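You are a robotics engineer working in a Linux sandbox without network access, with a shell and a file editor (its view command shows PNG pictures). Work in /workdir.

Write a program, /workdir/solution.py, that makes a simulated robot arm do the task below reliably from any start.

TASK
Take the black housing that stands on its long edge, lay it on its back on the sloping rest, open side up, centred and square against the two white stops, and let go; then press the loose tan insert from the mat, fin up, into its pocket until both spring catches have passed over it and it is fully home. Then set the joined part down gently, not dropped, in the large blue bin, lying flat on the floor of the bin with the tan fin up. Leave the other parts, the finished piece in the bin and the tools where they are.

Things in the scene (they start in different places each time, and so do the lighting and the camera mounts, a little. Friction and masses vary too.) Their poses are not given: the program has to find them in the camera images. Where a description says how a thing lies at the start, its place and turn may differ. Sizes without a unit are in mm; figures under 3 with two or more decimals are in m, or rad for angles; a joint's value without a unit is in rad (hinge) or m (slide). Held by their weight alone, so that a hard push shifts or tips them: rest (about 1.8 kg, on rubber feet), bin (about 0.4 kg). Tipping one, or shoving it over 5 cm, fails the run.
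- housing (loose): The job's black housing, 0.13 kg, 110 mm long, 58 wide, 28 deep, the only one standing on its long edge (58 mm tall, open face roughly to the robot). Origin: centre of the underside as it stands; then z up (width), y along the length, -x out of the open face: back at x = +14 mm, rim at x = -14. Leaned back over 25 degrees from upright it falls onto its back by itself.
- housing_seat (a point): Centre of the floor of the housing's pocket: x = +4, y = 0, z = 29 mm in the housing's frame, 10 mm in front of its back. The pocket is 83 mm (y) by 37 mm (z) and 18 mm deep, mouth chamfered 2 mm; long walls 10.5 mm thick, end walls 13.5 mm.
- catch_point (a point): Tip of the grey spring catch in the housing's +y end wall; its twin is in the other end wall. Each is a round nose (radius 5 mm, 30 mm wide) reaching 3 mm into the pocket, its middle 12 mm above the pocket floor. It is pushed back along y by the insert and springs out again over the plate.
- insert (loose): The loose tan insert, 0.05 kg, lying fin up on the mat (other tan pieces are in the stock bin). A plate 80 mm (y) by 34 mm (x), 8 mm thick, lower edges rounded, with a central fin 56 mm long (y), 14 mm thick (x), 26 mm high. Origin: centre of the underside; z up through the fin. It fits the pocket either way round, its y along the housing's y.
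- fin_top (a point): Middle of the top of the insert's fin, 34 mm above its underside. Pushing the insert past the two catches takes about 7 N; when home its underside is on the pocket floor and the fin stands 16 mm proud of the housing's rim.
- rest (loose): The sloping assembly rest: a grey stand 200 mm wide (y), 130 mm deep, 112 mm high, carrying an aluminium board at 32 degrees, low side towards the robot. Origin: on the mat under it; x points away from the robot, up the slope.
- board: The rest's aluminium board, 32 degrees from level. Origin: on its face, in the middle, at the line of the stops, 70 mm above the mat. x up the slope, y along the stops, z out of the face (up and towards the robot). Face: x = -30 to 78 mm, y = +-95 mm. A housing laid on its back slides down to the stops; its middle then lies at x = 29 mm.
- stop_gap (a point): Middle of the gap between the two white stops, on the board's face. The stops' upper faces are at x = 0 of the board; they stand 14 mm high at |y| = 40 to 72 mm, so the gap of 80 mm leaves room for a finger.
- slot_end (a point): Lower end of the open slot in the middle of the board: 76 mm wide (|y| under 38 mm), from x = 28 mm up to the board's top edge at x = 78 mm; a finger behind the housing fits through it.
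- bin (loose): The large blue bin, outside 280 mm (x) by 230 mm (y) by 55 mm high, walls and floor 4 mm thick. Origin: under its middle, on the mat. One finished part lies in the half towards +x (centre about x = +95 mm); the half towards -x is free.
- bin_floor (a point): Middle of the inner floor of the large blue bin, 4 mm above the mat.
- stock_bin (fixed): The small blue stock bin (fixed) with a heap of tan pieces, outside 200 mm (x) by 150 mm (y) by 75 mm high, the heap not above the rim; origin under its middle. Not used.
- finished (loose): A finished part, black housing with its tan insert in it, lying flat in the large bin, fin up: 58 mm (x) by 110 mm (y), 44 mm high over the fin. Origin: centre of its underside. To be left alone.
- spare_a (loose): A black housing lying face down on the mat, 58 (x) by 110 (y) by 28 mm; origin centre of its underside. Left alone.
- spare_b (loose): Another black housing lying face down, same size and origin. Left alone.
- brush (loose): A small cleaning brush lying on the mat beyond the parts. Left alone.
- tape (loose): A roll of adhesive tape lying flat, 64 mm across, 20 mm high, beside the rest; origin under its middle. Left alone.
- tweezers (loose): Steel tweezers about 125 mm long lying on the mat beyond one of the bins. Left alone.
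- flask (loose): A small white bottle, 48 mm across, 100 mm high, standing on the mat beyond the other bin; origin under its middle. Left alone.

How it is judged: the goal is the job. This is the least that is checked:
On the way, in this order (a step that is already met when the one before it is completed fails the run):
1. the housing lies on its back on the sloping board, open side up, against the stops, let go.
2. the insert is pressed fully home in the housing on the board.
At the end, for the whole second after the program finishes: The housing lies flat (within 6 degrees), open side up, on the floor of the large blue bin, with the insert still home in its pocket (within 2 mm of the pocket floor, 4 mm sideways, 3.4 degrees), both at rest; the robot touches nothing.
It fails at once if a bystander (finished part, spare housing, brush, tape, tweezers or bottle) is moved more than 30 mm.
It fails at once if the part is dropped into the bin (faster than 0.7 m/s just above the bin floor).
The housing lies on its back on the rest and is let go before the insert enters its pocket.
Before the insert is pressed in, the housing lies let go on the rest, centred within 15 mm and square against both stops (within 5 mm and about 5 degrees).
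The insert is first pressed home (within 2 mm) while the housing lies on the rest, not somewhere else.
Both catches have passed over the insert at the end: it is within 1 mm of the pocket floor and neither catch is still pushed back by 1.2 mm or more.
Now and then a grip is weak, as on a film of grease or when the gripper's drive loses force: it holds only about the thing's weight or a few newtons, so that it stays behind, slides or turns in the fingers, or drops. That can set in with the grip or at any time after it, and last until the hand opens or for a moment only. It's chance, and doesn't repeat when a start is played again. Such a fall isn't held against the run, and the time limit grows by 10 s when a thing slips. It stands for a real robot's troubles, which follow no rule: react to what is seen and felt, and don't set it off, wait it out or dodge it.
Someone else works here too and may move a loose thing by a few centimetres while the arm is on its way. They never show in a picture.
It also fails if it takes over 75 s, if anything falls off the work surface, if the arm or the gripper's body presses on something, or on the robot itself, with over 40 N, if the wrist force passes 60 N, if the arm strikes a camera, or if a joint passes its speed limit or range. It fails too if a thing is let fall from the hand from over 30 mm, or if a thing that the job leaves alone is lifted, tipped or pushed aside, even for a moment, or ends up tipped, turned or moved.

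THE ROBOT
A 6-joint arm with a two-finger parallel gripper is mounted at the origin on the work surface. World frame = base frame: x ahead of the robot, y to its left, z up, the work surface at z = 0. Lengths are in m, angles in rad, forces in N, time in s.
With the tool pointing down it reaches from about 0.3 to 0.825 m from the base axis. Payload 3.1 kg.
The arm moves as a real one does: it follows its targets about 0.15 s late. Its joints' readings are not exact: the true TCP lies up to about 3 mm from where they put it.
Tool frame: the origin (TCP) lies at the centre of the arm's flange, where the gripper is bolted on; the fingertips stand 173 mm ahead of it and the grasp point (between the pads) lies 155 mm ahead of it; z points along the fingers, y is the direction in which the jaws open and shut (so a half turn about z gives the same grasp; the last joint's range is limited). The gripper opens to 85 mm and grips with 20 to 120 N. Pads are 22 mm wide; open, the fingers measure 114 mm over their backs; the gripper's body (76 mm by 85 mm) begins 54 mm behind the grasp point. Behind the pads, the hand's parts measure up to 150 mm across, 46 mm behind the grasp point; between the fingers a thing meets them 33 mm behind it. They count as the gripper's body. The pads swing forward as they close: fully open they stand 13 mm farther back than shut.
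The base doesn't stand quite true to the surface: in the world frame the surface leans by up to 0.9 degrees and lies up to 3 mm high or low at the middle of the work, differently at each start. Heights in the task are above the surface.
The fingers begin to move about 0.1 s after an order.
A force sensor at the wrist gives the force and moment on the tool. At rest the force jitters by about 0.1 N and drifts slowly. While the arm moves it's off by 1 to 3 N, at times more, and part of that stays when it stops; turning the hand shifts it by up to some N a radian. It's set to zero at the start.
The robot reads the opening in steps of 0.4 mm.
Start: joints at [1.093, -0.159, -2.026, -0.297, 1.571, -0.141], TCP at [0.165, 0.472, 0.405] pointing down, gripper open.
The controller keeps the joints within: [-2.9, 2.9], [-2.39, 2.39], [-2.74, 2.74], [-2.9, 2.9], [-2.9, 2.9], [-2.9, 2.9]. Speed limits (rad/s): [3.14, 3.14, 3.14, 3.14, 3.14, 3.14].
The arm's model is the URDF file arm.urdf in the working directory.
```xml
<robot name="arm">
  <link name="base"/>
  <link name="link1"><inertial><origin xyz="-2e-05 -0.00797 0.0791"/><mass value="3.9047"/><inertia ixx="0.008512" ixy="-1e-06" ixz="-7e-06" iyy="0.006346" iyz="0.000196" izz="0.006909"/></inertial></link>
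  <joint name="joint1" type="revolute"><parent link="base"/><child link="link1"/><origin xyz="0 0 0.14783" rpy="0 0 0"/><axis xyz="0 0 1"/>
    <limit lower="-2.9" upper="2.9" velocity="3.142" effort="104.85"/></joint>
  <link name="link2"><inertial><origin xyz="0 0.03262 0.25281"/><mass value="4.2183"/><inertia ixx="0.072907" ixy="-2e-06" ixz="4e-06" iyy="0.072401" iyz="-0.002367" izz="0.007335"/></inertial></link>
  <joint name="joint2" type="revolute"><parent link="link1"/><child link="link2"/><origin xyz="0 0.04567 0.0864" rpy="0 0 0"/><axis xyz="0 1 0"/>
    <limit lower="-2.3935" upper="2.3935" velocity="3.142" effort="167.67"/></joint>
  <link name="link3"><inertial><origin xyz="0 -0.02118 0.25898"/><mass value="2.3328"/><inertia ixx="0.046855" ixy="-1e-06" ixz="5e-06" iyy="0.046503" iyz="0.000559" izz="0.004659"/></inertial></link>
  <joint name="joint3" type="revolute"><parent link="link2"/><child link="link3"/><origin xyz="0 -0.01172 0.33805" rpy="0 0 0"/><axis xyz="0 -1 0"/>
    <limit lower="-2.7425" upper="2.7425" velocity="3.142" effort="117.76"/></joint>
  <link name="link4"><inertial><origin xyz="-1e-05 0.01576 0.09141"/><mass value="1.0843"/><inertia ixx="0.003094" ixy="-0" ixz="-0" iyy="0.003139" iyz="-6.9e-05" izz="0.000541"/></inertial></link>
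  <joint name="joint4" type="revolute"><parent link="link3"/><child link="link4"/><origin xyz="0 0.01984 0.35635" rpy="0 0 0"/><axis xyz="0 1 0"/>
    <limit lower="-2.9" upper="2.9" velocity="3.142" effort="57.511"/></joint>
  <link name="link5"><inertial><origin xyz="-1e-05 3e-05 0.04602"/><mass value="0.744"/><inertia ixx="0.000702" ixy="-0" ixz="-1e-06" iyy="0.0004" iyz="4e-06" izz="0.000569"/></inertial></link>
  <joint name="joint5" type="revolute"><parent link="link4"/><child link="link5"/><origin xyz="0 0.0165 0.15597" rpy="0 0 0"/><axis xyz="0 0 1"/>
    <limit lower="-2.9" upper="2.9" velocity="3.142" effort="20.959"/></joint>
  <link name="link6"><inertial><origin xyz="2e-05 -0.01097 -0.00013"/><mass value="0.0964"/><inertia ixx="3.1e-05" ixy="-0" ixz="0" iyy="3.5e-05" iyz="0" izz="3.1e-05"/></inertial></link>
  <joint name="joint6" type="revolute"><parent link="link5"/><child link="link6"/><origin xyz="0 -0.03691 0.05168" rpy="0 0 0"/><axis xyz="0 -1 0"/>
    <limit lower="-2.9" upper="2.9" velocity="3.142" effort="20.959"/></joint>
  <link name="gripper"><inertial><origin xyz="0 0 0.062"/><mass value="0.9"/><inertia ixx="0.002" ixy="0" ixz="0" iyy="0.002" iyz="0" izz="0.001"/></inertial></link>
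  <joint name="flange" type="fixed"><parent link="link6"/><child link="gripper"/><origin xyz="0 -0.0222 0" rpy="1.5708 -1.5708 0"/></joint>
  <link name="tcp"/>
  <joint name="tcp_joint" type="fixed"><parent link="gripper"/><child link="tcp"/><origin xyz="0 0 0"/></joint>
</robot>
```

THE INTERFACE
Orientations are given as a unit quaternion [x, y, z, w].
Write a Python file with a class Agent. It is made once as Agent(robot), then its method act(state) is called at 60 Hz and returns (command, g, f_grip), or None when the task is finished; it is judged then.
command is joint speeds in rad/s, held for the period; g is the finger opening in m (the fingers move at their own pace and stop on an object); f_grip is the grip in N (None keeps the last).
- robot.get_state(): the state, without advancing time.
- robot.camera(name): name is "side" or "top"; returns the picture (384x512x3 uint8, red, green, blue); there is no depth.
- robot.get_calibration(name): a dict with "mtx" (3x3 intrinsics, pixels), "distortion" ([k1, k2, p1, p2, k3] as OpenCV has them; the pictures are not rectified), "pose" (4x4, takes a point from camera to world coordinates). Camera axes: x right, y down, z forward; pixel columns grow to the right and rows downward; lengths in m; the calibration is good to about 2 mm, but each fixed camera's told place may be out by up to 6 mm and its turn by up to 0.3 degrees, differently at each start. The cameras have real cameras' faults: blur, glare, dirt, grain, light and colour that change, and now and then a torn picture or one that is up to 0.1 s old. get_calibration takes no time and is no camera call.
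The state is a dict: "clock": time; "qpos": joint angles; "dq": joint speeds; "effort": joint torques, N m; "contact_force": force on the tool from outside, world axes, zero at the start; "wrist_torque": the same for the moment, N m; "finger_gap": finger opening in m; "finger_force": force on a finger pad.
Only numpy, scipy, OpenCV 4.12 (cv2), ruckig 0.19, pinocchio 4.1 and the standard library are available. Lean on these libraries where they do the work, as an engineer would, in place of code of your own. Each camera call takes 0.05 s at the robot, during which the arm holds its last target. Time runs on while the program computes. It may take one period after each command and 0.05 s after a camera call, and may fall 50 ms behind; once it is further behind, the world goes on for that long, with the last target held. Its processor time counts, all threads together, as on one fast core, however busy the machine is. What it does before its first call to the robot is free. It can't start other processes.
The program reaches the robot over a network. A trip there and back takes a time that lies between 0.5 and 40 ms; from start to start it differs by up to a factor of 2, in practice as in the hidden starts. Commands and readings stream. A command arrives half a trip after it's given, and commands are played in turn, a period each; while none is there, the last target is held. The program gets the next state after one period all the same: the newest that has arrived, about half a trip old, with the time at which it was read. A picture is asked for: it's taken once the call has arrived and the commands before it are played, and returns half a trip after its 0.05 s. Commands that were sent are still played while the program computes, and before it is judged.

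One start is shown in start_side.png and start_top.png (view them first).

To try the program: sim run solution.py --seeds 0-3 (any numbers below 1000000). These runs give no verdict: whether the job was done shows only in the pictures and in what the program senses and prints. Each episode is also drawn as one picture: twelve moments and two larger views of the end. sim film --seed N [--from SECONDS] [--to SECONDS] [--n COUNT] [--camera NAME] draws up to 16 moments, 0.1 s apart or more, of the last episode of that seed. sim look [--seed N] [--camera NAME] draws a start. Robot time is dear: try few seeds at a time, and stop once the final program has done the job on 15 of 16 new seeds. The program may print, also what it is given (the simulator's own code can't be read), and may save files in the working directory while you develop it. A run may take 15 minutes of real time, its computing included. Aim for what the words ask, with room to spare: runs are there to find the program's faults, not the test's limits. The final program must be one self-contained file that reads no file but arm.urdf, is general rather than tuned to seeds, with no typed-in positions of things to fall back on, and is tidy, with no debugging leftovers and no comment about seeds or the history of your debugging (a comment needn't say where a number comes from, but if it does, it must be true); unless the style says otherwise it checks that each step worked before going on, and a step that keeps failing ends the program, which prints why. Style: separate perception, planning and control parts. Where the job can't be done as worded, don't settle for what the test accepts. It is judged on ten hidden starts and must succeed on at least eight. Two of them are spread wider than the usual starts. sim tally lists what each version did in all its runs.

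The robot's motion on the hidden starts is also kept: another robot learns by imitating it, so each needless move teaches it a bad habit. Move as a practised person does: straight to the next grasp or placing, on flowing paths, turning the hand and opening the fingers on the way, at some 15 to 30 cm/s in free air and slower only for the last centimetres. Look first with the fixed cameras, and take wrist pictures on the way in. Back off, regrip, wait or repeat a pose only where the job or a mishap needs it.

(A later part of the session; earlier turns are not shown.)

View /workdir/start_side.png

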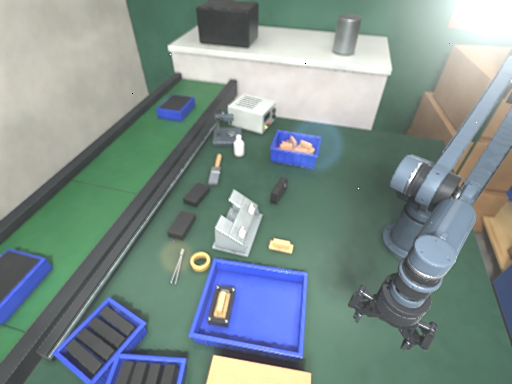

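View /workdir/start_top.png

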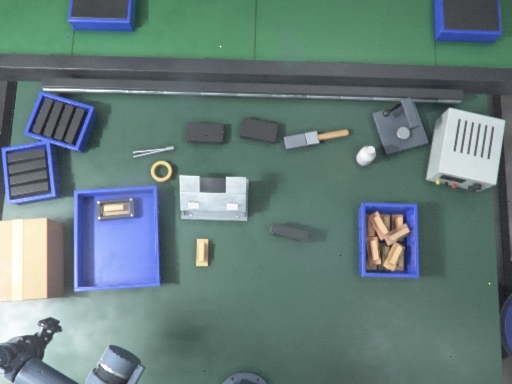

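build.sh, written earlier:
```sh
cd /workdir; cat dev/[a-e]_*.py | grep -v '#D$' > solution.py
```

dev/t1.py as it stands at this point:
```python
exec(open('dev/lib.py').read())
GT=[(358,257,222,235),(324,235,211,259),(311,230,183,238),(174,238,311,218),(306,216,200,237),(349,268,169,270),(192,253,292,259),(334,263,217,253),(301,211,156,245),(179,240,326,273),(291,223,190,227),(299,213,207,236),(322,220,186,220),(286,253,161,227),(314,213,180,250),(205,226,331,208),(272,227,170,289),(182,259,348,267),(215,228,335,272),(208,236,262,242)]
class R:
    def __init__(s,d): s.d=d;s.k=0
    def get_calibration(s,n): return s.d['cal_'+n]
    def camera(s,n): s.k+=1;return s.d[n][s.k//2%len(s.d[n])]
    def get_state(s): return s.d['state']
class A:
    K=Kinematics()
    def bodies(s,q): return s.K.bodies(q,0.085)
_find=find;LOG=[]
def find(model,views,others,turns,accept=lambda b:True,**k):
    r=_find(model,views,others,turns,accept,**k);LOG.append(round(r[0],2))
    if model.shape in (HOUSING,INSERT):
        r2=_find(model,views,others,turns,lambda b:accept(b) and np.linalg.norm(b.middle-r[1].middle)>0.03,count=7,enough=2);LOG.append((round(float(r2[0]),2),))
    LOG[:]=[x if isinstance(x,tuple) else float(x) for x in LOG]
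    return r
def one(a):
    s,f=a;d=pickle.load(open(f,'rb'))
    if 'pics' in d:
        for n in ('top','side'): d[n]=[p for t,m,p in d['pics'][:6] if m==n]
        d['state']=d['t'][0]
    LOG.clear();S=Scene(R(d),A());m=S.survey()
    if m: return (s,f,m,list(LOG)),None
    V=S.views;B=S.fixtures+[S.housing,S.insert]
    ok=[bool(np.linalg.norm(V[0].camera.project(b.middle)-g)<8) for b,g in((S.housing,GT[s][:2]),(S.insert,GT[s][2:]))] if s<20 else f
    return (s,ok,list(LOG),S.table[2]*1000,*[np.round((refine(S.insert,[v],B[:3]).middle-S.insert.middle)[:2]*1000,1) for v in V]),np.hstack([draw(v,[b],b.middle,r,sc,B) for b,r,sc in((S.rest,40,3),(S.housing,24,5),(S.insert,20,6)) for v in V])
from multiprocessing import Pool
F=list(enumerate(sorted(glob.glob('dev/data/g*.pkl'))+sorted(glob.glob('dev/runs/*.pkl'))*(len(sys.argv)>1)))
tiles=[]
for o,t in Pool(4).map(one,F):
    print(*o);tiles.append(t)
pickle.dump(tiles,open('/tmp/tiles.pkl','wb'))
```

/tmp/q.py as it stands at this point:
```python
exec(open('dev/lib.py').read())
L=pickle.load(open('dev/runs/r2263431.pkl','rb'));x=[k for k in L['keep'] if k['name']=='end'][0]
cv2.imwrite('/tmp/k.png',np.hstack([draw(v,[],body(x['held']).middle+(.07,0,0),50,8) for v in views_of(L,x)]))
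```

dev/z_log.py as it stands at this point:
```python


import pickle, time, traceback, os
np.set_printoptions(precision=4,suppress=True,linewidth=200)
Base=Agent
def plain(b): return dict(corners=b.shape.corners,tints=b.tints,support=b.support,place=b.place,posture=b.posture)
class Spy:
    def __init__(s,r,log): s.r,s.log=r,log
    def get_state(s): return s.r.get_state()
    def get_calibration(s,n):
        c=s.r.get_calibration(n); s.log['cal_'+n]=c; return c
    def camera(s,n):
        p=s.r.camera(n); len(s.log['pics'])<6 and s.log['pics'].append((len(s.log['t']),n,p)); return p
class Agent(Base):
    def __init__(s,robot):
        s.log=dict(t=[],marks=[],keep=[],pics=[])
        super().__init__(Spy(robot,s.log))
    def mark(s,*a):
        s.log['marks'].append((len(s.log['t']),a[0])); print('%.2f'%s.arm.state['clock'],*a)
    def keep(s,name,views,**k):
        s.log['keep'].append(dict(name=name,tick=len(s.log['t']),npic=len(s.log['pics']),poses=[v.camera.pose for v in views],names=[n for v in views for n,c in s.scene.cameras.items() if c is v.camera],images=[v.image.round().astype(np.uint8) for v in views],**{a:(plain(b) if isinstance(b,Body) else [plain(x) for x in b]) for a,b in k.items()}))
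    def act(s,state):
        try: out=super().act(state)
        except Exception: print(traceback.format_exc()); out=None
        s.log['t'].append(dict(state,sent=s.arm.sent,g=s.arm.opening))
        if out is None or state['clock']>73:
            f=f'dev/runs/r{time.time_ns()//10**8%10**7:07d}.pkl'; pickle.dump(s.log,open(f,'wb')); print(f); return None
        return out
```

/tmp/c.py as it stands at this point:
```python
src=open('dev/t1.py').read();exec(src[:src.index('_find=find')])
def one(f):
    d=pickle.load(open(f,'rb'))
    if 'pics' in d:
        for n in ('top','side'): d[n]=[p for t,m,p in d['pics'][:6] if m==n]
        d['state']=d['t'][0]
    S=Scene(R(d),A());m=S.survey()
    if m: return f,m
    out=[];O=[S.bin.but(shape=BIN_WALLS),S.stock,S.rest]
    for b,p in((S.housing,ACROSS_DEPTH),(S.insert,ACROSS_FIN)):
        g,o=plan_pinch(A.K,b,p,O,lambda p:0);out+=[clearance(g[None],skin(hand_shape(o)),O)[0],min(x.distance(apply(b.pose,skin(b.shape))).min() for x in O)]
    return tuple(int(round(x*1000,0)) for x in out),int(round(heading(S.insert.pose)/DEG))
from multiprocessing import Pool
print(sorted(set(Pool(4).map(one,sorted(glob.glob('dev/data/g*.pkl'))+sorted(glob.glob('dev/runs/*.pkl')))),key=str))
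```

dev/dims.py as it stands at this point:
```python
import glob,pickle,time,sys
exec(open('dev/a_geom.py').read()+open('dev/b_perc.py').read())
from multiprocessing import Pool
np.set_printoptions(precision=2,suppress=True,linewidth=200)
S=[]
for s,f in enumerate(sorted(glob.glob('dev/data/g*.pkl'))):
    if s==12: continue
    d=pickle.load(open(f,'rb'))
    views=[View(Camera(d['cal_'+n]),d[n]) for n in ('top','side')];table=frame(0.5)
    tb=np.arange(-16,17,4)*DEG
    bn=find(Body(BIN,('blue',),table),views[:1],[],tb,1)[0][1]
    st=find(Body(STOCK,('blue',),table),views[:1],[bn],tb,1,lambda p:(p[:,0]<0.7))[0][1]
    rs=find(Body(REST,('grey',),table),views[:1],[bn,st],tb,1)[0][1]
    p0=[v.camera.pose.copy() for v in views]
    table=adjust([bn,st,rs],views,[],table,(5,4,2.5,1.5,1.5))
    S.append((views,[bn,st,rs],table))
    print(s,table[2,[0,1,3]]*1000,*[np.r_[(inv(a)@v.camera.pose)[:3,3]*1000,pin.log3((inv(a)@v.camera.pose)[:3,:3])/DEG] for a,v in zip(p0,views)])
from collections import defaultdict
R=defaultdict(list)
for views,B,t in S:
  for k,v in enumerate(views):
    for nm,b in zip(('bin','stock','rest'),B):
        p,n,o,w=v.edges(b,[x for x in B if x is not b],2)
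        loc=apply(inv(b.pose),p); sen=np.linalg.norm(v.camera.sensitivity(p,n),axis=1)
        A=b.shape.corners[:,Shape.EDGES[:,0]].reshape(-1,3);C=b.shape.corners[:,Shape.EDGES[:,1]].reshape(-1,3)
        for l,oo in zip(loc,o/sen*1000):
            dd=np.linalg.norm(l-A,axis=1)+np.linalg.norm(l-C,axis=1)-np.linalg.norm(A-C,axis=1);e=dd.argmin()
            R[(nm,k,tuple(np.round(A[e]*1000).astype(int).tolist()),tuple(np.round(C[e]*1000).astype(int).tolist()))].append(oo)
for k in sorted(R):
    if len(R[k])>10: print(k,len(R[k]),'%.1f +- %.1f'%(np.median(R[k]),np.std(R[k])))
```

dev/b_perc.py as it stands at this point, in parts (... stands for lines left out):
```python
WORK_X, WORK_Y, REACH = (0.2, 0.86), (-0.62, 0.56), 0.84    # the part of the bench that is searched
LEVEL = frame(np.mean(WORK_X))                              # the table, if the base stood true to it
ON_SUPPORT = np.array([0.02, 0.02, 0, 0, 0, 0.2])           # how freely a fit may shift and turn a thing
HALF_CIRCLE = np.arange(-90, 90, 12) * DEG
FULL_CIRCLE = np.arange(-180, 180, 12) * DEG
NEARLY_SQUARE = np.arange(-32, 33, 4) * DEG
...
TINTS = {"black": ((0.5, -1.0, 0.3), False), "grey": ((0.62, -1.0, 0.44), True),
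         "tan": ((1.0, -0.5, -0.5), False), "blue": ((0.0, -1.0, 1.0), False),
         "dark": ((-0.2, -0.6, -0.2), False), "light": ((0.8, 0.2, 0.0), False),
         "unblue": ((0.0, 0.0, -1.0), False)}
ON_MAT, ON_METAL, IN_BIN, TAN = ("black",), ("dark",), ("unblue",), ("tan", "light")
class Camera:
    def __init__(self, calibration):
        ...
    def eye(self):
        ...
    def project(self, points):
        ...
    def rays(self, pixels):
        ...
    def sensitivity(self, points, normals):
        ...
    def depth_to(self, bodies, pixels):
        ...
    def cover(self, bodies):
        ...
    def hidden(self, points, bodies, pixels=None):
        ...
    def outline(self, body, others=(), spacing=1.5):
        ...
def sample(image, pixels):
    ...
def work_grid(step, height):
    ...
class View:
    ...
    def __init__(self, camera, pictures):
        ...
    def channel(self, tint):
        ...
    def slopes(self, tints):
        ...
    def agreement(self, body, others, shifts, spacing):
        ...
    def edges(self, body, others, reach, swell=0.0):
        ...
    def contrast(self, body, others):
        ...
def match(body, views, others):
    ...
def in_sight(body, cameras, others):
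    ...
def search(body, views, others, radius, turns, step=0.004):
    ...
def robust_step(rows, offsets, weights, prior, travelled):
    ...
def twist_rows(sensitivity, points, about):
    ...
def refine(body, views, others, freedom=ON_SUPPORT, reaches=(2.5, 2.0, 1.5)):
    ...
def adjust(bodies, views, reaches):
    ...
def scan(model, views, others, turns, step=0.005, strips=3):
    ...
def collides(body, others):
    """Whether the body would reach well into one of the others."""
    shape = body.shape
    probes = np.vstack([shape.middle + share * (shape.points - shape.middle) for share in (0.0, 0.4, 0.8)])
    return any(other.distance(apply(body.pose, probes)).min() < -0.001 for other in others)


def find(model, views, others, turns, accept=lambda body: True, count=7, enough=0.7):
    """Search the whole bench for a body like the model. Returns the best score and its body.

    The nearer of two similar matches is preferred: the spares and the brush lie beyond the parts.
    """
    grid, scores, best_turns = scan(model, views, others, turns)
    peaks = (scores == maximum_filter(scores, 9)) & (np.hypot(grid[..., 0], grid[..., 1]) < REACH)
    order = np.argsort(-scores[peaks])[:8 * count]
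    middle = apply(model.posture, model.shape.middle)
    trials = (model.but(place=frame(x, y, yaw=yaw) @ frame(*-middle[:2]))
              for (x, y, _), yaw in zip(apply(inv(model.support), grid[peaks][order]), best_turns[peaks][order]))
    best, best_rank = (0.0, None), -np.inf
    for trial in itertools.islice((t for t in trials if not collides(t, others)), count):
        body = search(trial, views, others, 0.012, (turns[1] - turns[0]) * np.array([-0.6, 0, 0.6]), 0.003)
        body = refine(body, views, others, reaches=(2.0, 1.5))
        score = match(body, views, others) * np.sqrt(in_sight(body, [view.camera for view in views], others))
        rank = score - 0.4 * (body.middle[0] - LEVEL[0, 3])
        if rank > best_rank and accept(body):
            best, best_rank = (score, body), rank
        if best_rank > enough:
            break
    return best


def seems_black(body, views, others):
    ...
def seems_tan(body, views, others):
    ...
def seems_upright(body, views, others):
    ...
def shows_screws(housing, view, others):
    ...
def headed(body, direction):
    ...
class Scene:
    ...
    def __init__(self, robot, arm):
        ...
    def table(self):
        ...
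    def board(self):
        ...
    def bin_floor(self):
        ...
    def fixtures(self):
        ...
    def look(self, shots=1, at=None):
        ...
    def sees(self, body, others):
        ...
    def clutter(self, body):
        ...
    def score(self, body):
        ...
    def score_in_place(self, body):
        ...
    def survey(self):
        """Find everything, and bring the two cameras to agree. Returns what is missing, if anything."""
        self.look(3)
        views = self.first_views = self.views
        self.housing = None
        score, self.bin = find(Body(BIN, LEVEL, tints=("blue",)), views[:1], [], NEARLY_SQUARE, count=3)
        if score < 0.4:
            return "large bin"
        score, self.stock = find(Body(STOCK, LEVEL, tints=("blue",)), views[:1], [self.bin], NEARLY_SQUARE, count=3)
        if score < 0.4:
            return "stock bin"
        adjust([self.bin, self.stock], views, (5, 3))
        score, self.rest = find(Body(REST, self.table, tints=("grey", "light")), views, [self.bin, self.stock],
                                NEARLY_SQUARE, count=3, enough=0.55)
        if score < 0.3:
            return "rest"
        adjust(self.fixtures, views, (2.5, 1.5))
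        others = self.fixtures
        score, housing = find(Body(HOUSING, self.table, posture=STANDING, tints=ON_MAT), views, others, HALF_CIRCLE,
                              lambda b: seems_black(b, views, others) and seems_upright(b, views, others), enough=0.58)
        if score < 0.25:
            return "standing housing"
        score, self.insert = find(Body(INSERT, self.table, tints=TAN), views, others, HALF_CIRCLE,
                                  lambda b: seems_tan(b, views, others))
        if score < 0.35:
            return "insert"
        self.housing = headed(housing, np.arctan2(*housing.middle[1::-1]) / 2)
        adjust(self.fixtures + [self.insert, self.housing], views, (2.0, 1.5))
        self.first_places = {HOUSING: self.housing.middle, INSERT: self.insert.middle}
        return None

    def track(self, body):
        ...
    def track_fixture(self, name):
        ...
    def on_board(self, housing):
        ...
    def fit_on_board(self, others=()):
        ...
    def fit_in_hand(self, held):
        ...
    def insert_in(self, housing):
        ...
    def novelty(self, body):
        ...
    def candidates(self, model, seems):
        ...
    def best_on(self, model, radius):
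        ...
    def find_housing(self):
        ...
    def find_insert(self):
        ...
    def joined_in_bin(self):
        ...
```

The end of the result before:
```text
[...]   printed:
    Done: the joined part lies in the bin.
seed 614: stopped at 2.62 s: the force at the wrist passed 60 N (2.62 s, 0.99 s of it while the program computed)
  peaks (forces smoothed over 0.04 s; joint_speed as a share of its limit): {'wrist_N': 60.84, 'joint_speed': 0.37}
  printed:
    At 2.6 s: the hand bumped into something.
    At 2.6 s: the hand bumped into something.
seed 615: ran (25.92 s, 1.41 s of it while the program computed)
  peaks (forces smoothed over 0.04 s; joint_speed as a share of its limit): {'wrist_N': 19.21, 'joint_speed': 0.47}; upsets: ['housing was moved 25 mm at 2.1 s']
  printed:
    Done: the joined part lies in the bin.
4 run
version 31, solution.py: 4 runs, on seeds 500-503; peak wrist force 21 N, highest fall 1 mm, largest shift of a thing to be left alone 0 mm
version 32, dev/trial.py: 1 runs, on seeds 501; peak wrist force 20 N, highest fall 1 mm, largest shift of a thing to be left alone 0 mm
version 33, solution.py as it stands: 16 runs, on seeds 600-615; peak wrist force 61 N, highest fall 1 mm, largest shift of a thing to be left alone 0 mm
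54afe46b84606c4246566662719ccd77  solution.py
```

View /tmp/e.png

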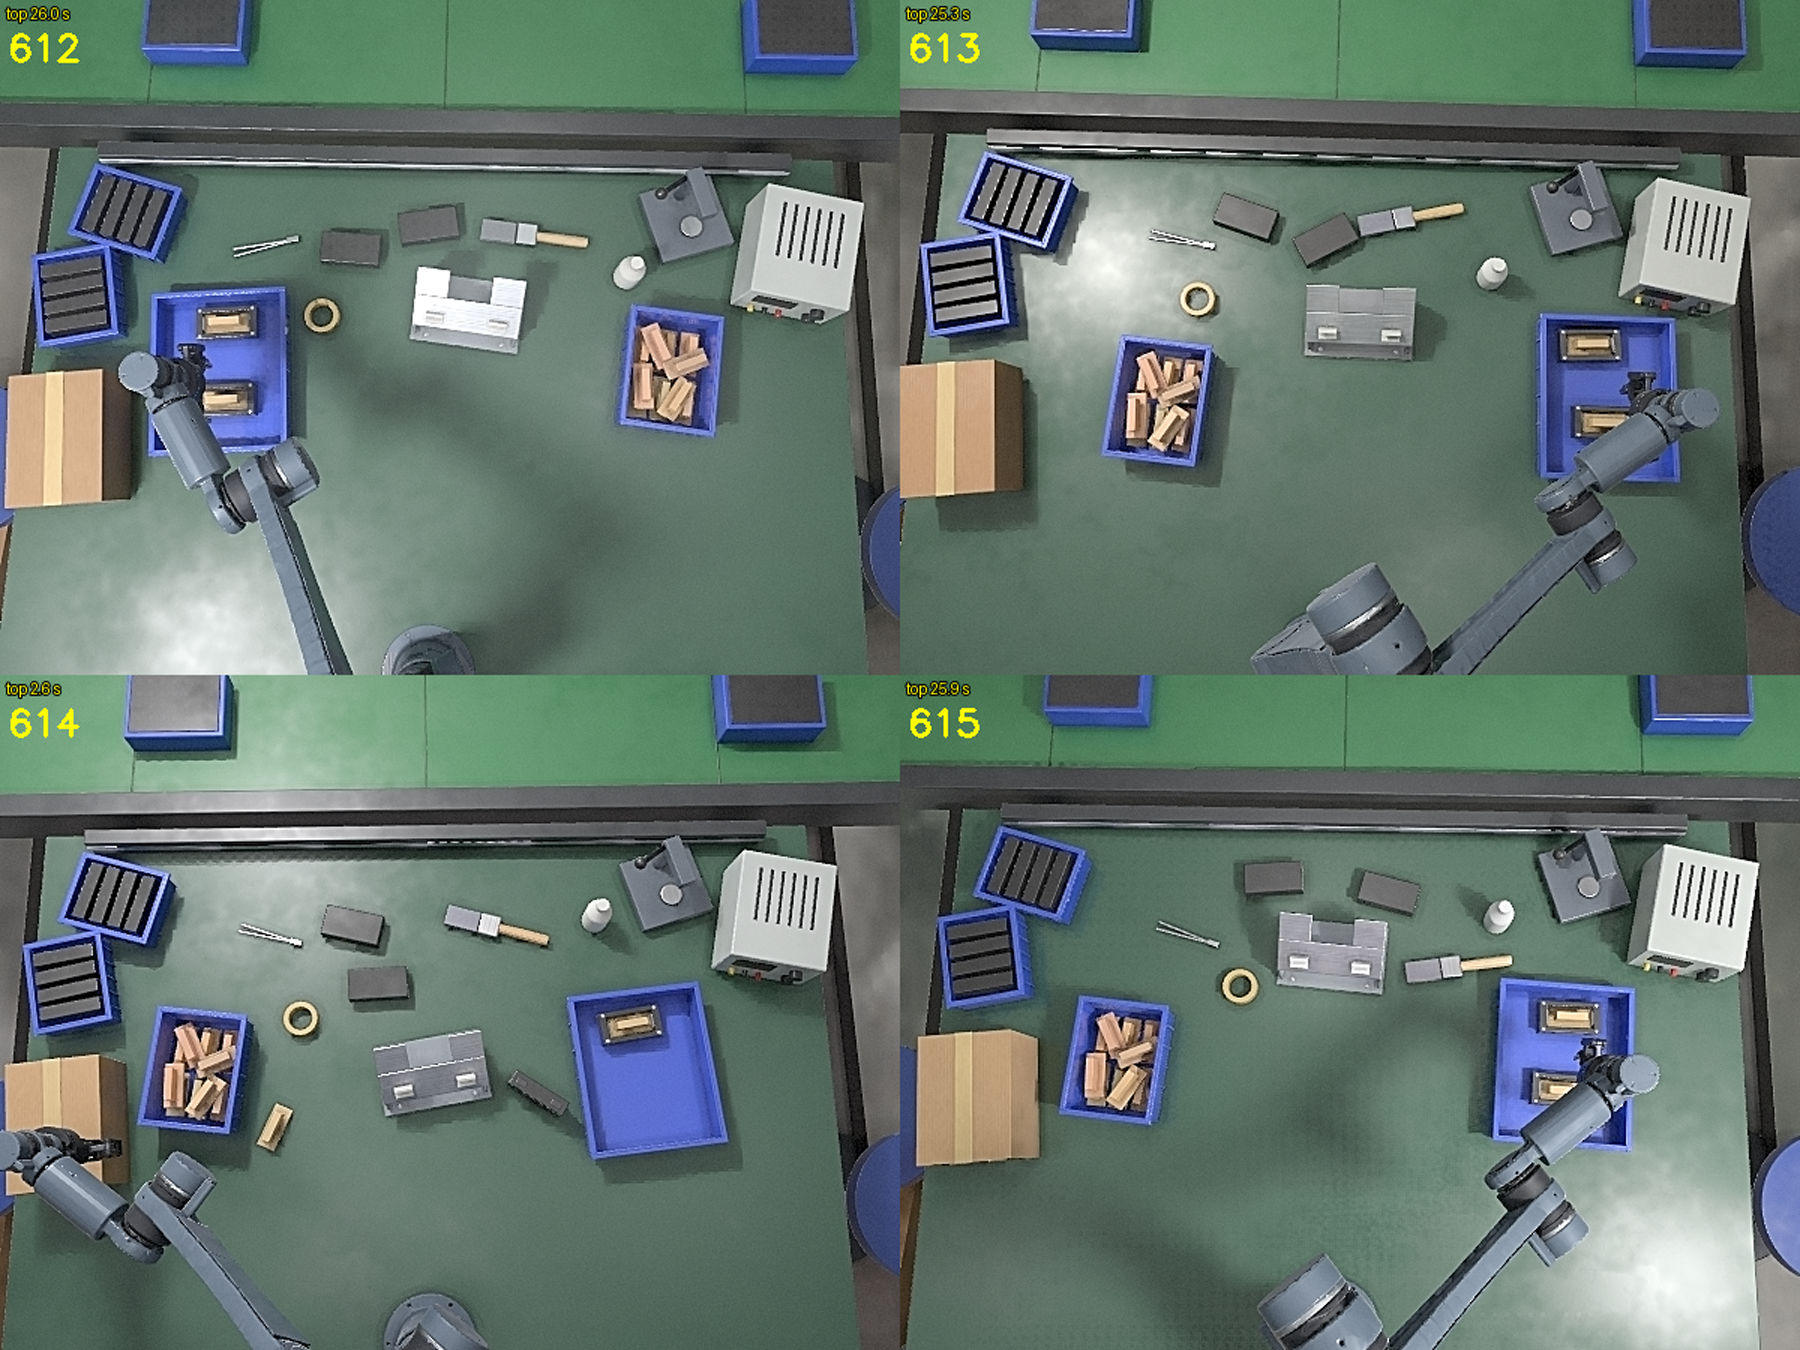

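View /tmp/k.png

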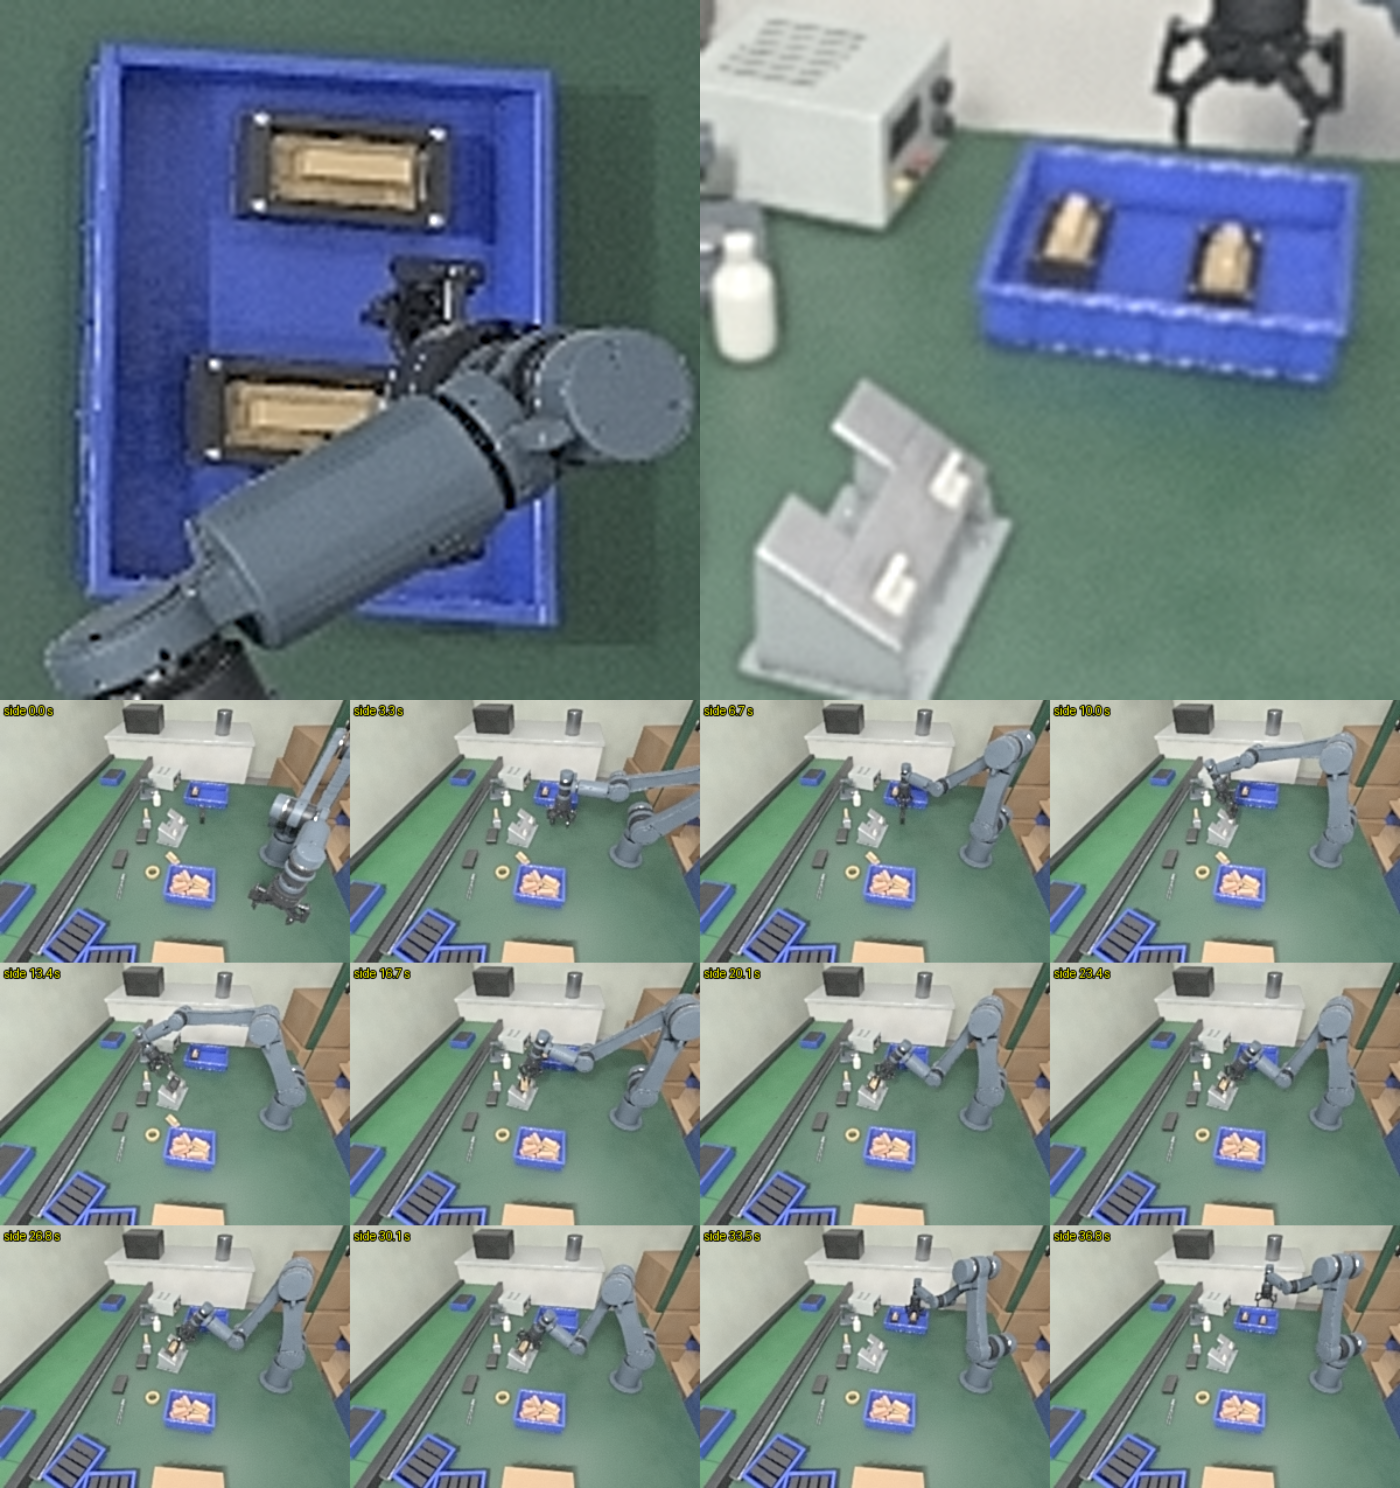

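```bash
cd /workdir; cp solution.py dev/solution_v33.py; cat dev/[a-e]_*.py dev/z_log.py | sed "s/state\['clock'\]>73/state['clock']>-1/" > dev/trial.py; sim run dev/trial.py --seeds 614 | tail -4; cat > /tmp/s6.py <<'E'
src=open('dev/t1.py').read();exec(src[:src.index('_find=find')])
d=pickle.load(open(sorted(glob.glob('dev/runs/*.pkl'))[-1],'rb'))
for n in ('top','side'): d[n]=[p for t,m,p in d['pics'][:6] if m==n]
d['state']=d['t'][0];S=Scene(R(d),A());print(S.survey(),S.housing.middle,S.insert.middle);V=S.views;O=S.fixtures;B=[]
def acc(b):
    B.append(b);print(b.middle,'%.0f'%(heading(b.footing)/DEG),'match %.2f'%match(b,V,O),[(round(match(b,[v],O),2),len(v.camera.outline(b,O)[0])) for v in V],'sight %.2f'%in_sight(b,[v.camera for v in V],O),seems_black(b,V,O),seems_upright(b,V,O),np.array([v.contrast(b,O) for v in V]).ravel().round(2));return False
find(Body(HOUSING,S.table,posture=STANDING,tints=ON_MAT),V,O,HALF_CIRCLE,acc,count=9)
cv2.imwrite('/tmp/k.png',np.vstack([np.hstack([draw(v,[b],b.middle,32,5,O) for b in B[:5]]) for v in V]))
E
python /tmp/s6.py
```

View /tmp/k.png

```text
  peaks (forces smoothed over 0.04 s; joint_speed as a share of its limit): {'wrist_N': 1.23, 'joint_speed': 0.01}
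  printed:
    dev/runs/r2268792.pkl
1 run
None [0.332 0.556 0.028] [0.376 0.278 0.016]
[ 0.75  -0.091  0.033] -19 match 0.48 [(0.53, 62), (0.37, 46)] sight 1.00 False False [1.61 1.34 1.57 2.76 1.21 1.75]
[ 0.727 -0.184  0.033] -8 match 0.44 [(0.54, 63), (0.25, 40)] sight 1.00 True True [0.94 0.9  0.85 1.2  0.98 0.97]
[ 0.733 -0.339  0.033] -45 match 0.43 [(0.49, 64), (0.3, 43)] sight 1.00 True True [0.91 0.89 0.89 1.47 0.98 1.14]
[ 0.427 -0.201  0.029] -33 match 0.56 [(0.71, 61), (0.15, 26)] sight 0.82 True True [1.08 0.88 0.98 1.   0.4  0.31]
[0.64  0.085 0.031] -1 match 0.42 [(0.45, 61), (0.36, 50)] sight 1.00 True False [0.97 0.8  0.89 1.36 0.49 0.77]
[0.757 0.137 0.033] -13 match 0.38 [(0.44, 62), (0.27, 55)] sight 1.00 True False [0.97 0.86 0.92 1.01 0.68 0.83]
[0.332 0.556 0.028] -84 match 0.51 [(0.64, 70), (0.0, 18)] sight 1.00 True True [1.06 0.69 0.6  0.99 0.99 1.  ]
[0.742 0.31  0.033] -12 match 0.30 [(0.33, 62), (0.25, 66)] sight 1.00 True True [1.   1.   1.   1.16 1.04 1.11]
[0.448 0.568 0.029] -84 match 0.46 [(0.63, 68), (0.12, 39)] sight 1.00 True True [0.99 0.66 0.54 1.   1.01 1.02]
```

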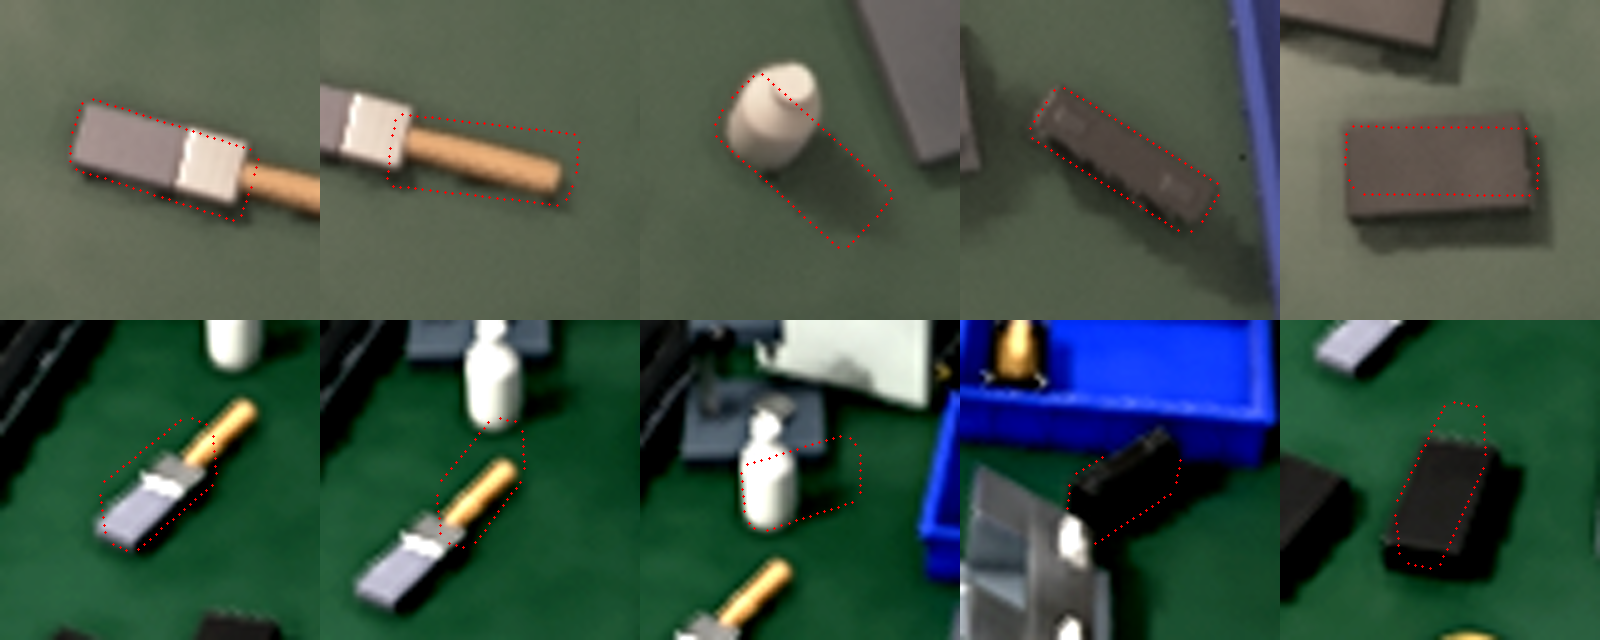

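```bash
cd /workdir; cat > /tmp/all.py <<'E'
src=open('dev/t1.py').read();exec(src[:src.index('_find=find')])
_find=find;LOG=[]
def find(model,views,others,turns,accept=lambda b:True,**k):
    t=time.process_time();r=_find(model,views,others,turns,accept,**k);t=time.process_time()-t
    if model.shape is HOUSING:
        k.update(count=9,enough=2);r2=_find(model,views,others,turns,lambda b:accept(b) and np.linalg.norm(b.middle-r[1].middle)>0.04,**k);LOG[:]=[r[0],r2[0],*(r2[1].middle[:2] if r2[1] else (9,9)),t]
    return r
def one(f):
    d=pickle.load(open(f,'rb'))
    if 'pics' in d:
        for n in ('top','side'): d[n]=[p for t,m,p in d['pics'][:6] if m==n]
        d['state']=d['t'][0]
    S=Scene(R(d),A());m=S.survey();assert not m
    return np.r_[S.housing.middle[:2],S.insert.middle[:2],S.rest.middle[:2],S.bin.middle[:2],S.stock.middle[:2],LOG]
from multiprocessing import Pool
F=sorted(glob.glob('dev/data/g*.pkl'))+sorted(glob.glob('dev/runs/*.pkl'))
np.save(sys.argv[1],np.array(Pool(4).map(one,F)))
E
OMP_NUM_THREADS=1 python /tmp/all.py /tmp/a.npy
python - <<'E'
def rep(a,b):
    global s
    assert s.count(a)==1,a
    s=s.replace(a,b)
p='dev/b_perc.py';s=open(p).read()
rep("count=7, enough=0.7):","count=7, enough=0.7, span=WORK_Y):")
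rep('''    The nearer of two similar matches is preferred: the spares and the brush lie beyond the parts.
    """
''','''    Of two similar matches, the nearer one and one within the span of y are preferred: the spares and the
    brush lie beyond the parts, and other clutter stands to the sides.
    """
    def handicap(points):
        x, y = points[..., 0], points[..., 1]
        return 0.4 * (x - LEVEL[0, 3]) + 1.5 * abs(y - np.clip(y, *span))

''')
rep("np.argsort(-scores[peaks])","np.argsort(handicap(grid[peaks]) - scores[peaks] / (2 * len(views)))")
rep("score - 0.4 * (body.middle[0] - LEVEL[0, 3])","score - handicap(body.middle)")
rep("        others = self.fixtures\n        score, housing","        others, between_bins = self.fixtures, sorted([self.bin.middle[1], self.stock.middle[1]])\n        score, housing")
rep("seems_upright(b, views, others), enough=0.58)","seems_upright(b, views, others),\n                              enough=0.58, span=between_bins)")
rep("lambda b: seems_tan(b, views, others))","lambda b: seems_tan(b, views, others), span=between_bins)")
open(p,'w').write(s)
E
OMP_NUM_THREADS=1 python /tmp/all.py /tmp/b.npy; python - <<'E'
import numpy as np
np.set_printoptions(precision=3,suppress=True,linewidth=200)
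a,b=np.load('/tmp/a.npy'),np.load('/tmp/b.npy');d=abs(a-b)[:,:10].max(1)
print(len(a),len({tuple(r) for r in (b[:,[4,5,6,7]]/0.01).round()}));print([(i,round(x,4)) for i,x in enumerate(d) if x>5e-4]);print(b[-1])
lo,hi=b[:,[7,9]].min(1),b[:,[7,9]].max(1)
print('inside span by',np.minimum(b[:,[1,3]]-lo[:,None],hi[:,None]-b[:,[1,3]]).min(0))
m=(b[:,10]-.4*b[:,0])-(b[:,11]-.4*b[:,12]-1.5*abs(b[:,13]-np.clip(b[:,13],lo,hi)));print('margin',np.sort(m)[:10],'time',a[:,14].mean(),b[:,14].mean())
E
```

```text
62 42
[(61, np.float64(0.7571))]
[ 0.427 -0.202  0.376  0.278  0.473 -0.011  0.469 -0.395  0.476  0.411  0.503  0.338  0.389  0.265  0.244]
inside span by [0.08  0.095]
margin [0.121 0.151 0.19  0.19  0.19  0.191 0.193 0.199 0.199 0.201] time 0.1436455106935484 0.1461537551451613
```

```bash
cd /workdir; bash dev/build.sh; awk 'length>120' solution.py; grep -n -i -E 'seed|debug|mark\(|keep\(|#D|TODO' solution.py; sed -n '/^# The job/,/def put_back/p' solution.py; python - <<'E'
import re,ast
s=open('/workdir/solution.py').read();t=ast.parse(s);names=set()
for n in ast.walk(t):
    if isinstance(n,(ast.FunctionDef,ast.ClassDef)): names.add(n.name)
    if isinstance(n,ast.Name) and isinstance(n.ctx,ast.Store): names.add(n.id)
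    if isinstance(n,ast.Attribute) and isinstance(n.ctx,ast.Store): names.add(n.attr)
print([n for n in names if len(re.findall(r'\b'+n+r'\b',s))<2],len(s.split('\n')))
E
```

```text
# The job
# ------------------------------------------------------------------------------------------------
HOVER = 0.05                # height above a grasp or a placing from which the last look is taken
BY_FEEL = 0.014             # height above a placing from which the arm creeps down
MAX_MISHAPS = 5


class Agent:
    def __init__(self, robot):
        self.arm = Arm()
        self.kinematics = self.arm.kinematics
        self.scene = Scene(robot, self.arm)
        self.held = None            # the body in the hand, in the tool frame
        self.taken_at = None        # the tool pose at which it was picked up
        self.way_out = None         # the pose towards which the next journey sets out
        self.retaken = None         # the shape of the part that was simply taken again after the last mishap
        self.just_found = False     # the parts were found anew after a mishap and have not been touched since
        self.in_pocket = False      # the insert lies in the housing's pocket
        self.joined = False         # and is pressed home
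        self.script = self.job()

    def act(self, state):
        self.arm.sense(state)
        try:
            next(self.script)
        except StopIteration:
            return None
        except Failure as reason:
            print(f"Giving up: {reason}.")
            return None
        return self.arm.command()

    def job(self):
        for _ in range(4):
            missing = self.scene.survey()
            if not missing:
                break
            yield from self.arm.wait(0.5)
        else:
            raise Failure(f"the {missing} cannot be found in the pictures")
        yield
        for attempt in range(MAX_MISHAPS + 1):
            try:
                if attempt:
                    yield from self.recover()
                yield from self.remaining_steps()
                print("Done: the joined part lies in the bin.")
                return
            except Mishap as mishap:
                print(f"At {self.arm.state['clock']:.1f} s: {mishap}.")
        raise Failure("a step keeps going wrong")

    def remaining_steps(self):
        scene = self.scene
        if scene.housing.posture is STANDING or not (self.joined or self.housing_ready(0.009)):
            yield from self.lay_housing()
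        if not self.joined:
            if scene.insert.posture is ON_SIDE:
                yield from self.right_insert()
            yield from self.join()
            yield from self.regrip()
        elif scene.housing.tints == IN_BIN:
            return
        else:
            yield from self.pick("housing", ACROSS_WIDTH, self.in_bin)
        yield from self.deliver()

    # Where things have to go, as tool poses for a held body

    def on_rest(self, held, now):
        return tool_for(self.kinematics, self.scene.board @ frame(0.004) @ ON_STOPS, held, now)

    def leaning_on_rest(self, held, _now):
        return plan_lean(self.kinematics, self.scene.board, held, 0.028)

    def at_home(self, held, now):
        return plan_press(self.kinematics, self.scene.housing, held, now)[0]

    def in_bin(self, held, now):
        return tool_for(self.kinematics, self.scene.bin_floor @ BIN_PLACE, held, now)

    def above(self, tool):
        return eased(self.kinematics, tool @ frame(z=-HOVER))

    # Moves that the steps share

    def obstacles(self, target=None):
        scene = self.scene
        loose = [scene.housing] + ([] if self.in_pocket else [scene.insert])
        loose = [body for body in loose if body is not target and not (self.held and body.shape is self.held.shape)]
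        return [scene.bin.but(shape=BIN_WALLS), scene.stock, scene.rest] + loose

    def travel(self, goal, arrive, exit_speed=0.0, opening=None):
        """Go to the goal in one sweep, clear of everything."""
        arm = self.arm
        loads = [skin(hand_shape(gap)) for gap in (arm.gap, arm.gap if opening is None else opening)]
        if self.held:
            loads = [np.r_[load, apply(self.held.pose, skin(self.held.shape))] for load in loads]
        turn_back = 0.0 if self.way_out is None else 0.08
        poses = route(self.kinematics, arm.aim, self.way_out, goal, arrive, loads, self.obstacles())
        self.way_out = None
        yield from arm.follow(poses, CRUISE, exit_speed, opening, turn_back)

    def move_over(self, goal):
        """Go after a thing that has been moved."""
        self.arm.pace = 0.0
        yield from self.arm.follow(through(self.arm.aim, goal), 1.5 * APPROACH)

    def pick(self, name, pinch, destination, check=None):
        """Fetch the housing or the insert. Just above it, look whether it is still there, and call check."""
        arm, scene = self.arm, self.scene

        def plan(body):
            def effort(pose):
                return turn_needed(arm.aim, pose) + 0.9 * turn_needed(pose, destination(in_hand(body, pose), pose))
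            return plan_pinch(self.kinematics, body, pinch, self.obstacles(body), effort)

        body = getattr(scene, name)
        grasp, opening = plan(body)
        if distance(arm.aim, self.above(grasp)) > 0.02:
            yield from self.travel(self.above(grasp), 0.04 * UP, APPROACH, opening)
        else:
            yield from arm.release(opening, 1.0, nearly=0.02)
        for _ in range(4):
            for shots in (1, 5):
                scene.look(shots, at=None if check else body)
                if check:
                    check()
                seen = scene.track(body)
                if seen or self.just_found:
                    break
            if seen is None and not self.just_found:
                raise Mishap(f"the {name} is not seen where it was")
            if seen in (None, body):
                break
            body = seen
            setattr(scene, name, body)
            grasp, arm.opening = plan(body)
            yield from self.move_over(self.above(grasp))
        yield from self.take(pinch.width, grasp, in_hand(body, grasp))

    def take(self, width, grasp, held):
        arm = self.arm
        self.way_out, self.just_found = self.above(grasp), False
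        yield from arm.follow(through(arm.aim, eased(self.kinematics, grasp @ frame(z=-0.015)), grasp), APPROACH)
        yield from arm.pinch(width)
        # Lifted straight up, a part that slips falls back into its place.
        self.held, self.taken_at, self.way_out = held, grasp, eased(self.kinematics, shifted(grasp, HOVER * UP))

    def set_down(self, tool, up, by_feel=BY_FEEL):
        """Lower what is held onto its place, the last of the way by feel."""
        arm = self.arm
        height = (tips_of(arm.aim) - tips_of(tool)) @ up
        if arm.slackened:
            by_feel = max(by_feel, 2 * BY_FEEL)
        way = [shifted(tool, h * up) for h in (by_feel + 0.014, by_feel) if h < height - 0.004]
        if way:
            yield from arm.follow(through(arm.aim, *way), APPROACH, CREEP)
        # In a weak grip the part slides up between the pads instead of pushing back.
        touched = yield from arm.touch(-up, (tips_of(arm.aim) - tips_of(tool)) @ up + (0.003 if arm.weak else 0.02))
        if arm.lost or not (touched or arm.weak):
            raise Mishap("the part did not touch down where it should")
        self.held = None

    # The steps

    def housing_ready(self, off_centre):
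        """Whether the housing lies on the board, centred and square against the stops."""
        housing = self.scene.housing
        x, y = (housing.place @ inv(ON_STOPS))[:2, 3]
        square = abs(x) < 0.004 and abs(heading(housing.place)) < 4 * DEG
        return housing.tints == ON_METAL and square and abs(y) < off_centre

    def check_housing(self):
        self.scene.track_fixture("rest")
        if not self.scene.fit_on_board() or not self.housing_ready(0.012):
            raise Mishap("the housing does not lie square against the stops")

    def lay_housing(self):
        """Lay the housing on the board.

        A standing one is held across its depth and stood above the stops, leaning back past its balance;
        the back finger then lowers it as it opens into the slot.
        """
        arm, scene = self.arm, self.scene
        standing = scene.housing.posture is STANDING
        destination = self.leaning_on_rest if standing else self.on_rest
        up = UP if standing else scene.board[:3, 2]

        def above_rest():
            tool = destination(self.held, arm.aim)
            return righted(tool, HOVER * UP, 3 * DEG) if standing else self.above(tool)

        pinch = ACROSS_WIDTH if not standing else ACROSS_DEPTH._replace(depth=0.013) if self.in_pocket else ACROSS_DEPTH
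        yield from self.pick("housing", pinch, destination)
        yield from self.travel(above_rest(), 0.025 * UP)
        scene.look()
        if scene.track_fixture("rest"):
            yield from self.move_over(above_rest())
            scene.look()
        seen, slipped = scene.fit_in_hand(self.held.but(tints=ON_METAL))
        if seen:
            self.held = seen if slipped else self.held.but(place=frame(seen.place[0, 3]))
        tool = destination(self.held, arm.aim)
        lean = np.arccos(-tool[2, 2])
        yield from self.set_down(tool, up, 0.03 if slipped else BY_FEEL)
        scene.housing = Body(HOUSING, scene.board, ON_STOPS, tints=ON_METAL)
        if standing and lean < 31 * DEG:
            # Too upright to be sure that it falls back: the front finger tips it over.
            yield from arm.release(0.040, 0.08)
            back = np.cross(scene.board[:3, 1], -tool[:3, 2])
            yield from arm.follow(through(arm.aim, righted(arm.aim, 0.016 * back - 0.003 * UP, 5 * DEG)), APPROACH)
        yield from arm.release(FULL_OPENING, 0.09)
        self.way_out = righted(arm.aim, -0.045 * arm.aim[:3, 2], 10 * DEG * standing)

    def right_insert(self):
        """Turn an insert that has fallen on its side fin up again, at the place where it first lay."""
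        arm, scene = self.arm, self.scene
        grasp, put, upright = plan_roll(self.kinematics, scene.insert, scene.first_places[INSERT],
                                        self.obstacles(scene.insert), arm.aim)
        yield from self.travel(self.above(grasp), 0.03 * UP, APPROACH, FIN_LENGTH + 0.02)
        yield from self.take(FIN_LENGTH, grasp, in_hand(scene.insert, grasp))
        yield from self.travel(shifted(put, HOVER * UP), 0.01 * UP, APPROACH)
        yield from self.set_down(put, UP)
        scene.insert = upright
        yield from arm.release(FIN_LENGTH + 0.016)
        self.way_out = self.above(arm.aim)

    def align_insert(self):
        """Bring the insert over the pocket and measure the two in the same pictures, so that the errors
        of the cameras and of the grasp drop out."""
        arm, scene = self.arm, self.scene

        def over_pocket():
            rise = (RIM_HEIGHT + 0.02) * scene.board[:3, 2]
            return eased(self.kinematics, shifted(self.at_home(self.held, arm.aim), rise))

        yield from self.travel(over_pocket(), 0.035 * UP)
        for _ in range(3):
            yield from arm.settle()
            scene.look(2)
            scene.track_fixture("rest")
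            seen, _ = scene.fit_in_hand(self.held)
            if seen is None or not scene.fit_on_board([seen.but(support=scene.tool @ seen.support)]):
                raise Mishap("the insert or the housing is not seen over the rest")
            self.held = seen
            goal = over_pocket()
            if distance(goal, arm.aim) < 0.014 and turn_between(goal, arm.aim) < 5 * DEG:
                return
            yield from self.move_over(goal)

    def press_insert(self):
        """Fetch the insert and press it in. It is home if it lies level, the catches snap and it stops firmly."""
        arm, scene = self.arm, self.scene
        yield from self.pick("insert", ACROSS_FIN, self.at_home, self.check_housing)
        yield from self.align_insert()
        home, tilt = plan_press(self.kinematics, scene.housing, self.held, arm.aim)
        board = scene.board[:3, :3]
        for _ in range(4):
            stop = yield from arm.press(home, board[:, 2], 0.024, self.held.pose[2, 3] - TIP)
            if stop is None:
                break
            if stop.height < (0.013 if stop.snapped else 0.009):
                self.in_pocket, self.joined = True, stop.snapped and tilt < 3 * DEG
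                return
            # It stands on the rim: lift it off, and try again away from where it touched.
            home = shifted(home, board @ (-0.003 * np.clip(stop.contact @ board / (0.017, 0.04, 1), -1, 1)))
            lifted = eased(self.kinematics, shifted(home, (stop.height + 0.007) * board[:, 2]))
            yield from arm.follow(through(arm.aim, lifted), APPROACH)
            yield from arm.settle()
        self.way_out = self.above(arm.aim)
        raise Mishap("the insert did not go into the pocket")

    def leave_fin(self, goal, height):
        """Let go of the fin and rise to a height above the goal. Returns the goal, centred on the fin."""
        arm, normal = self.arm, self.scene.board[:3, 2]
        offset = tips_of(arm.pose) - tips_of(goal)
        self.held, arm.width, arm.opening = None, None, ACROSS_FIN.width + 0.006
        yield from arm.wait(0.1)
        risen = eased(self.kinematics, shifted(arm.aim, max(0.006, height - offset @ normal) * normal))
        yield from arm.follow(through(arm.aim, risen), APPROACH)
        return shifted(goal, offset - (offset @ normal) * normal)

    def push_home(self):
        """Push on the top of the fin with the fingertips, which needs no grip and lets the insert level itself."""
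        arm, scene = self.arm, self.scene
        home = eased(self.kinematics, tool_for(self.kinematics, scene.housing.pose @ SEATED, UNDER_TIPS, arm.aim))
        normal, nearly_shut = scene.board[:3, 2], 0.002
        if self.held:
            home = yield from self.leave_fin(home, 0.03)
        else:
            yield from self.travel(eased(self.kinematics, shifted(home, 0.03 * normal)), 0.03 * UP, opening=nearly_shut)
        arm.opening = nearly_shut
        yield from arm.settle()
        stop = yield from arm.press(home, normal, 0.012, 0.0)
        self.way_out = self.above(arm.aim)
        if stop is None:
            raise Mishap("the insert is not felt in the pocket")
        self.in_pocket = self.joined = stop.height < 0.011
        if not self.joined:
            scene.insert = Body(INSERT, scene.housing.pose, frame(z=stop.height) @ SEATED, tints=TAN)
            self.just_found = True

    def join(self):
        for _ in range(3):
            if not self.in_pocket:
                yield from self.press_insert()
            if not self.joined:
                print(f"At {self.arm.state['clock']:.1f} s: the insert is not yet felt to be home; pushing on it.")
                yield from self.push_home()
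            if self.joined:
                return
        raise Failure("the insert keeps jamming on the rim")

    def regrip(self):
        """Change the grip from the fin to the housing, which the catches alone would not carry."""
        arm, housing = self.arm, self.scene.housing
        grasp, opening = plan_pinch(self.kinematics, housing, ACROSS_WIDTH, [self.scene.stock],
                                    lambda pose: turn_needed(arm.aim, pose))
        held = in_hand(housing, grasp)
        grasp = yield from self.leave_fin(grasp, ACROSS_WIDTH.depth + 0.016)
        yield from arm.release(opening, 1.0, nearly=0.025)
        yield from self.take(ACROSS_WIDTH.width, grasp, held)

    def deliver(self):
        """Set the joined part down in the free half of the bin, and look that it lies there."""
        arm, scene = self.arm, self.scene

        def above_bin():
            return shifted(self.in_bin(self.held, arm.aim), 0.075 * UP)

        yield from self.travel(above_bin(), 0.035 * UP, APPROACH)
        scene.look(at=scene.bin)
        if scene.track_fixture("bin"):
            yield from self.move_over(above_bin())
        yield from self.set_down(self.in_bin(self.held, arm.aim), UP)
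        scene.housing = Body(HOUSING, scene.bin_floor, BIN_PLACE, tints=IN_BIN)
        yield from arm.release(FULL_OPENING, nearly=0.012)
        yield from arm.follow(through(arm.aim, shifted(arm.aim, 0.11 * UP)))
        for shots in (1, 3):
            scene.look(shots)
            if scene.joined_in_bin():
                return
        raise Mishap("the joined part is not seen lying in the bin")

    def put_back(self):
['current_velocity', 'max_velocity', 'current_position', 'Agent', 'act', 'control_interface', 'target_position'] 1709
```

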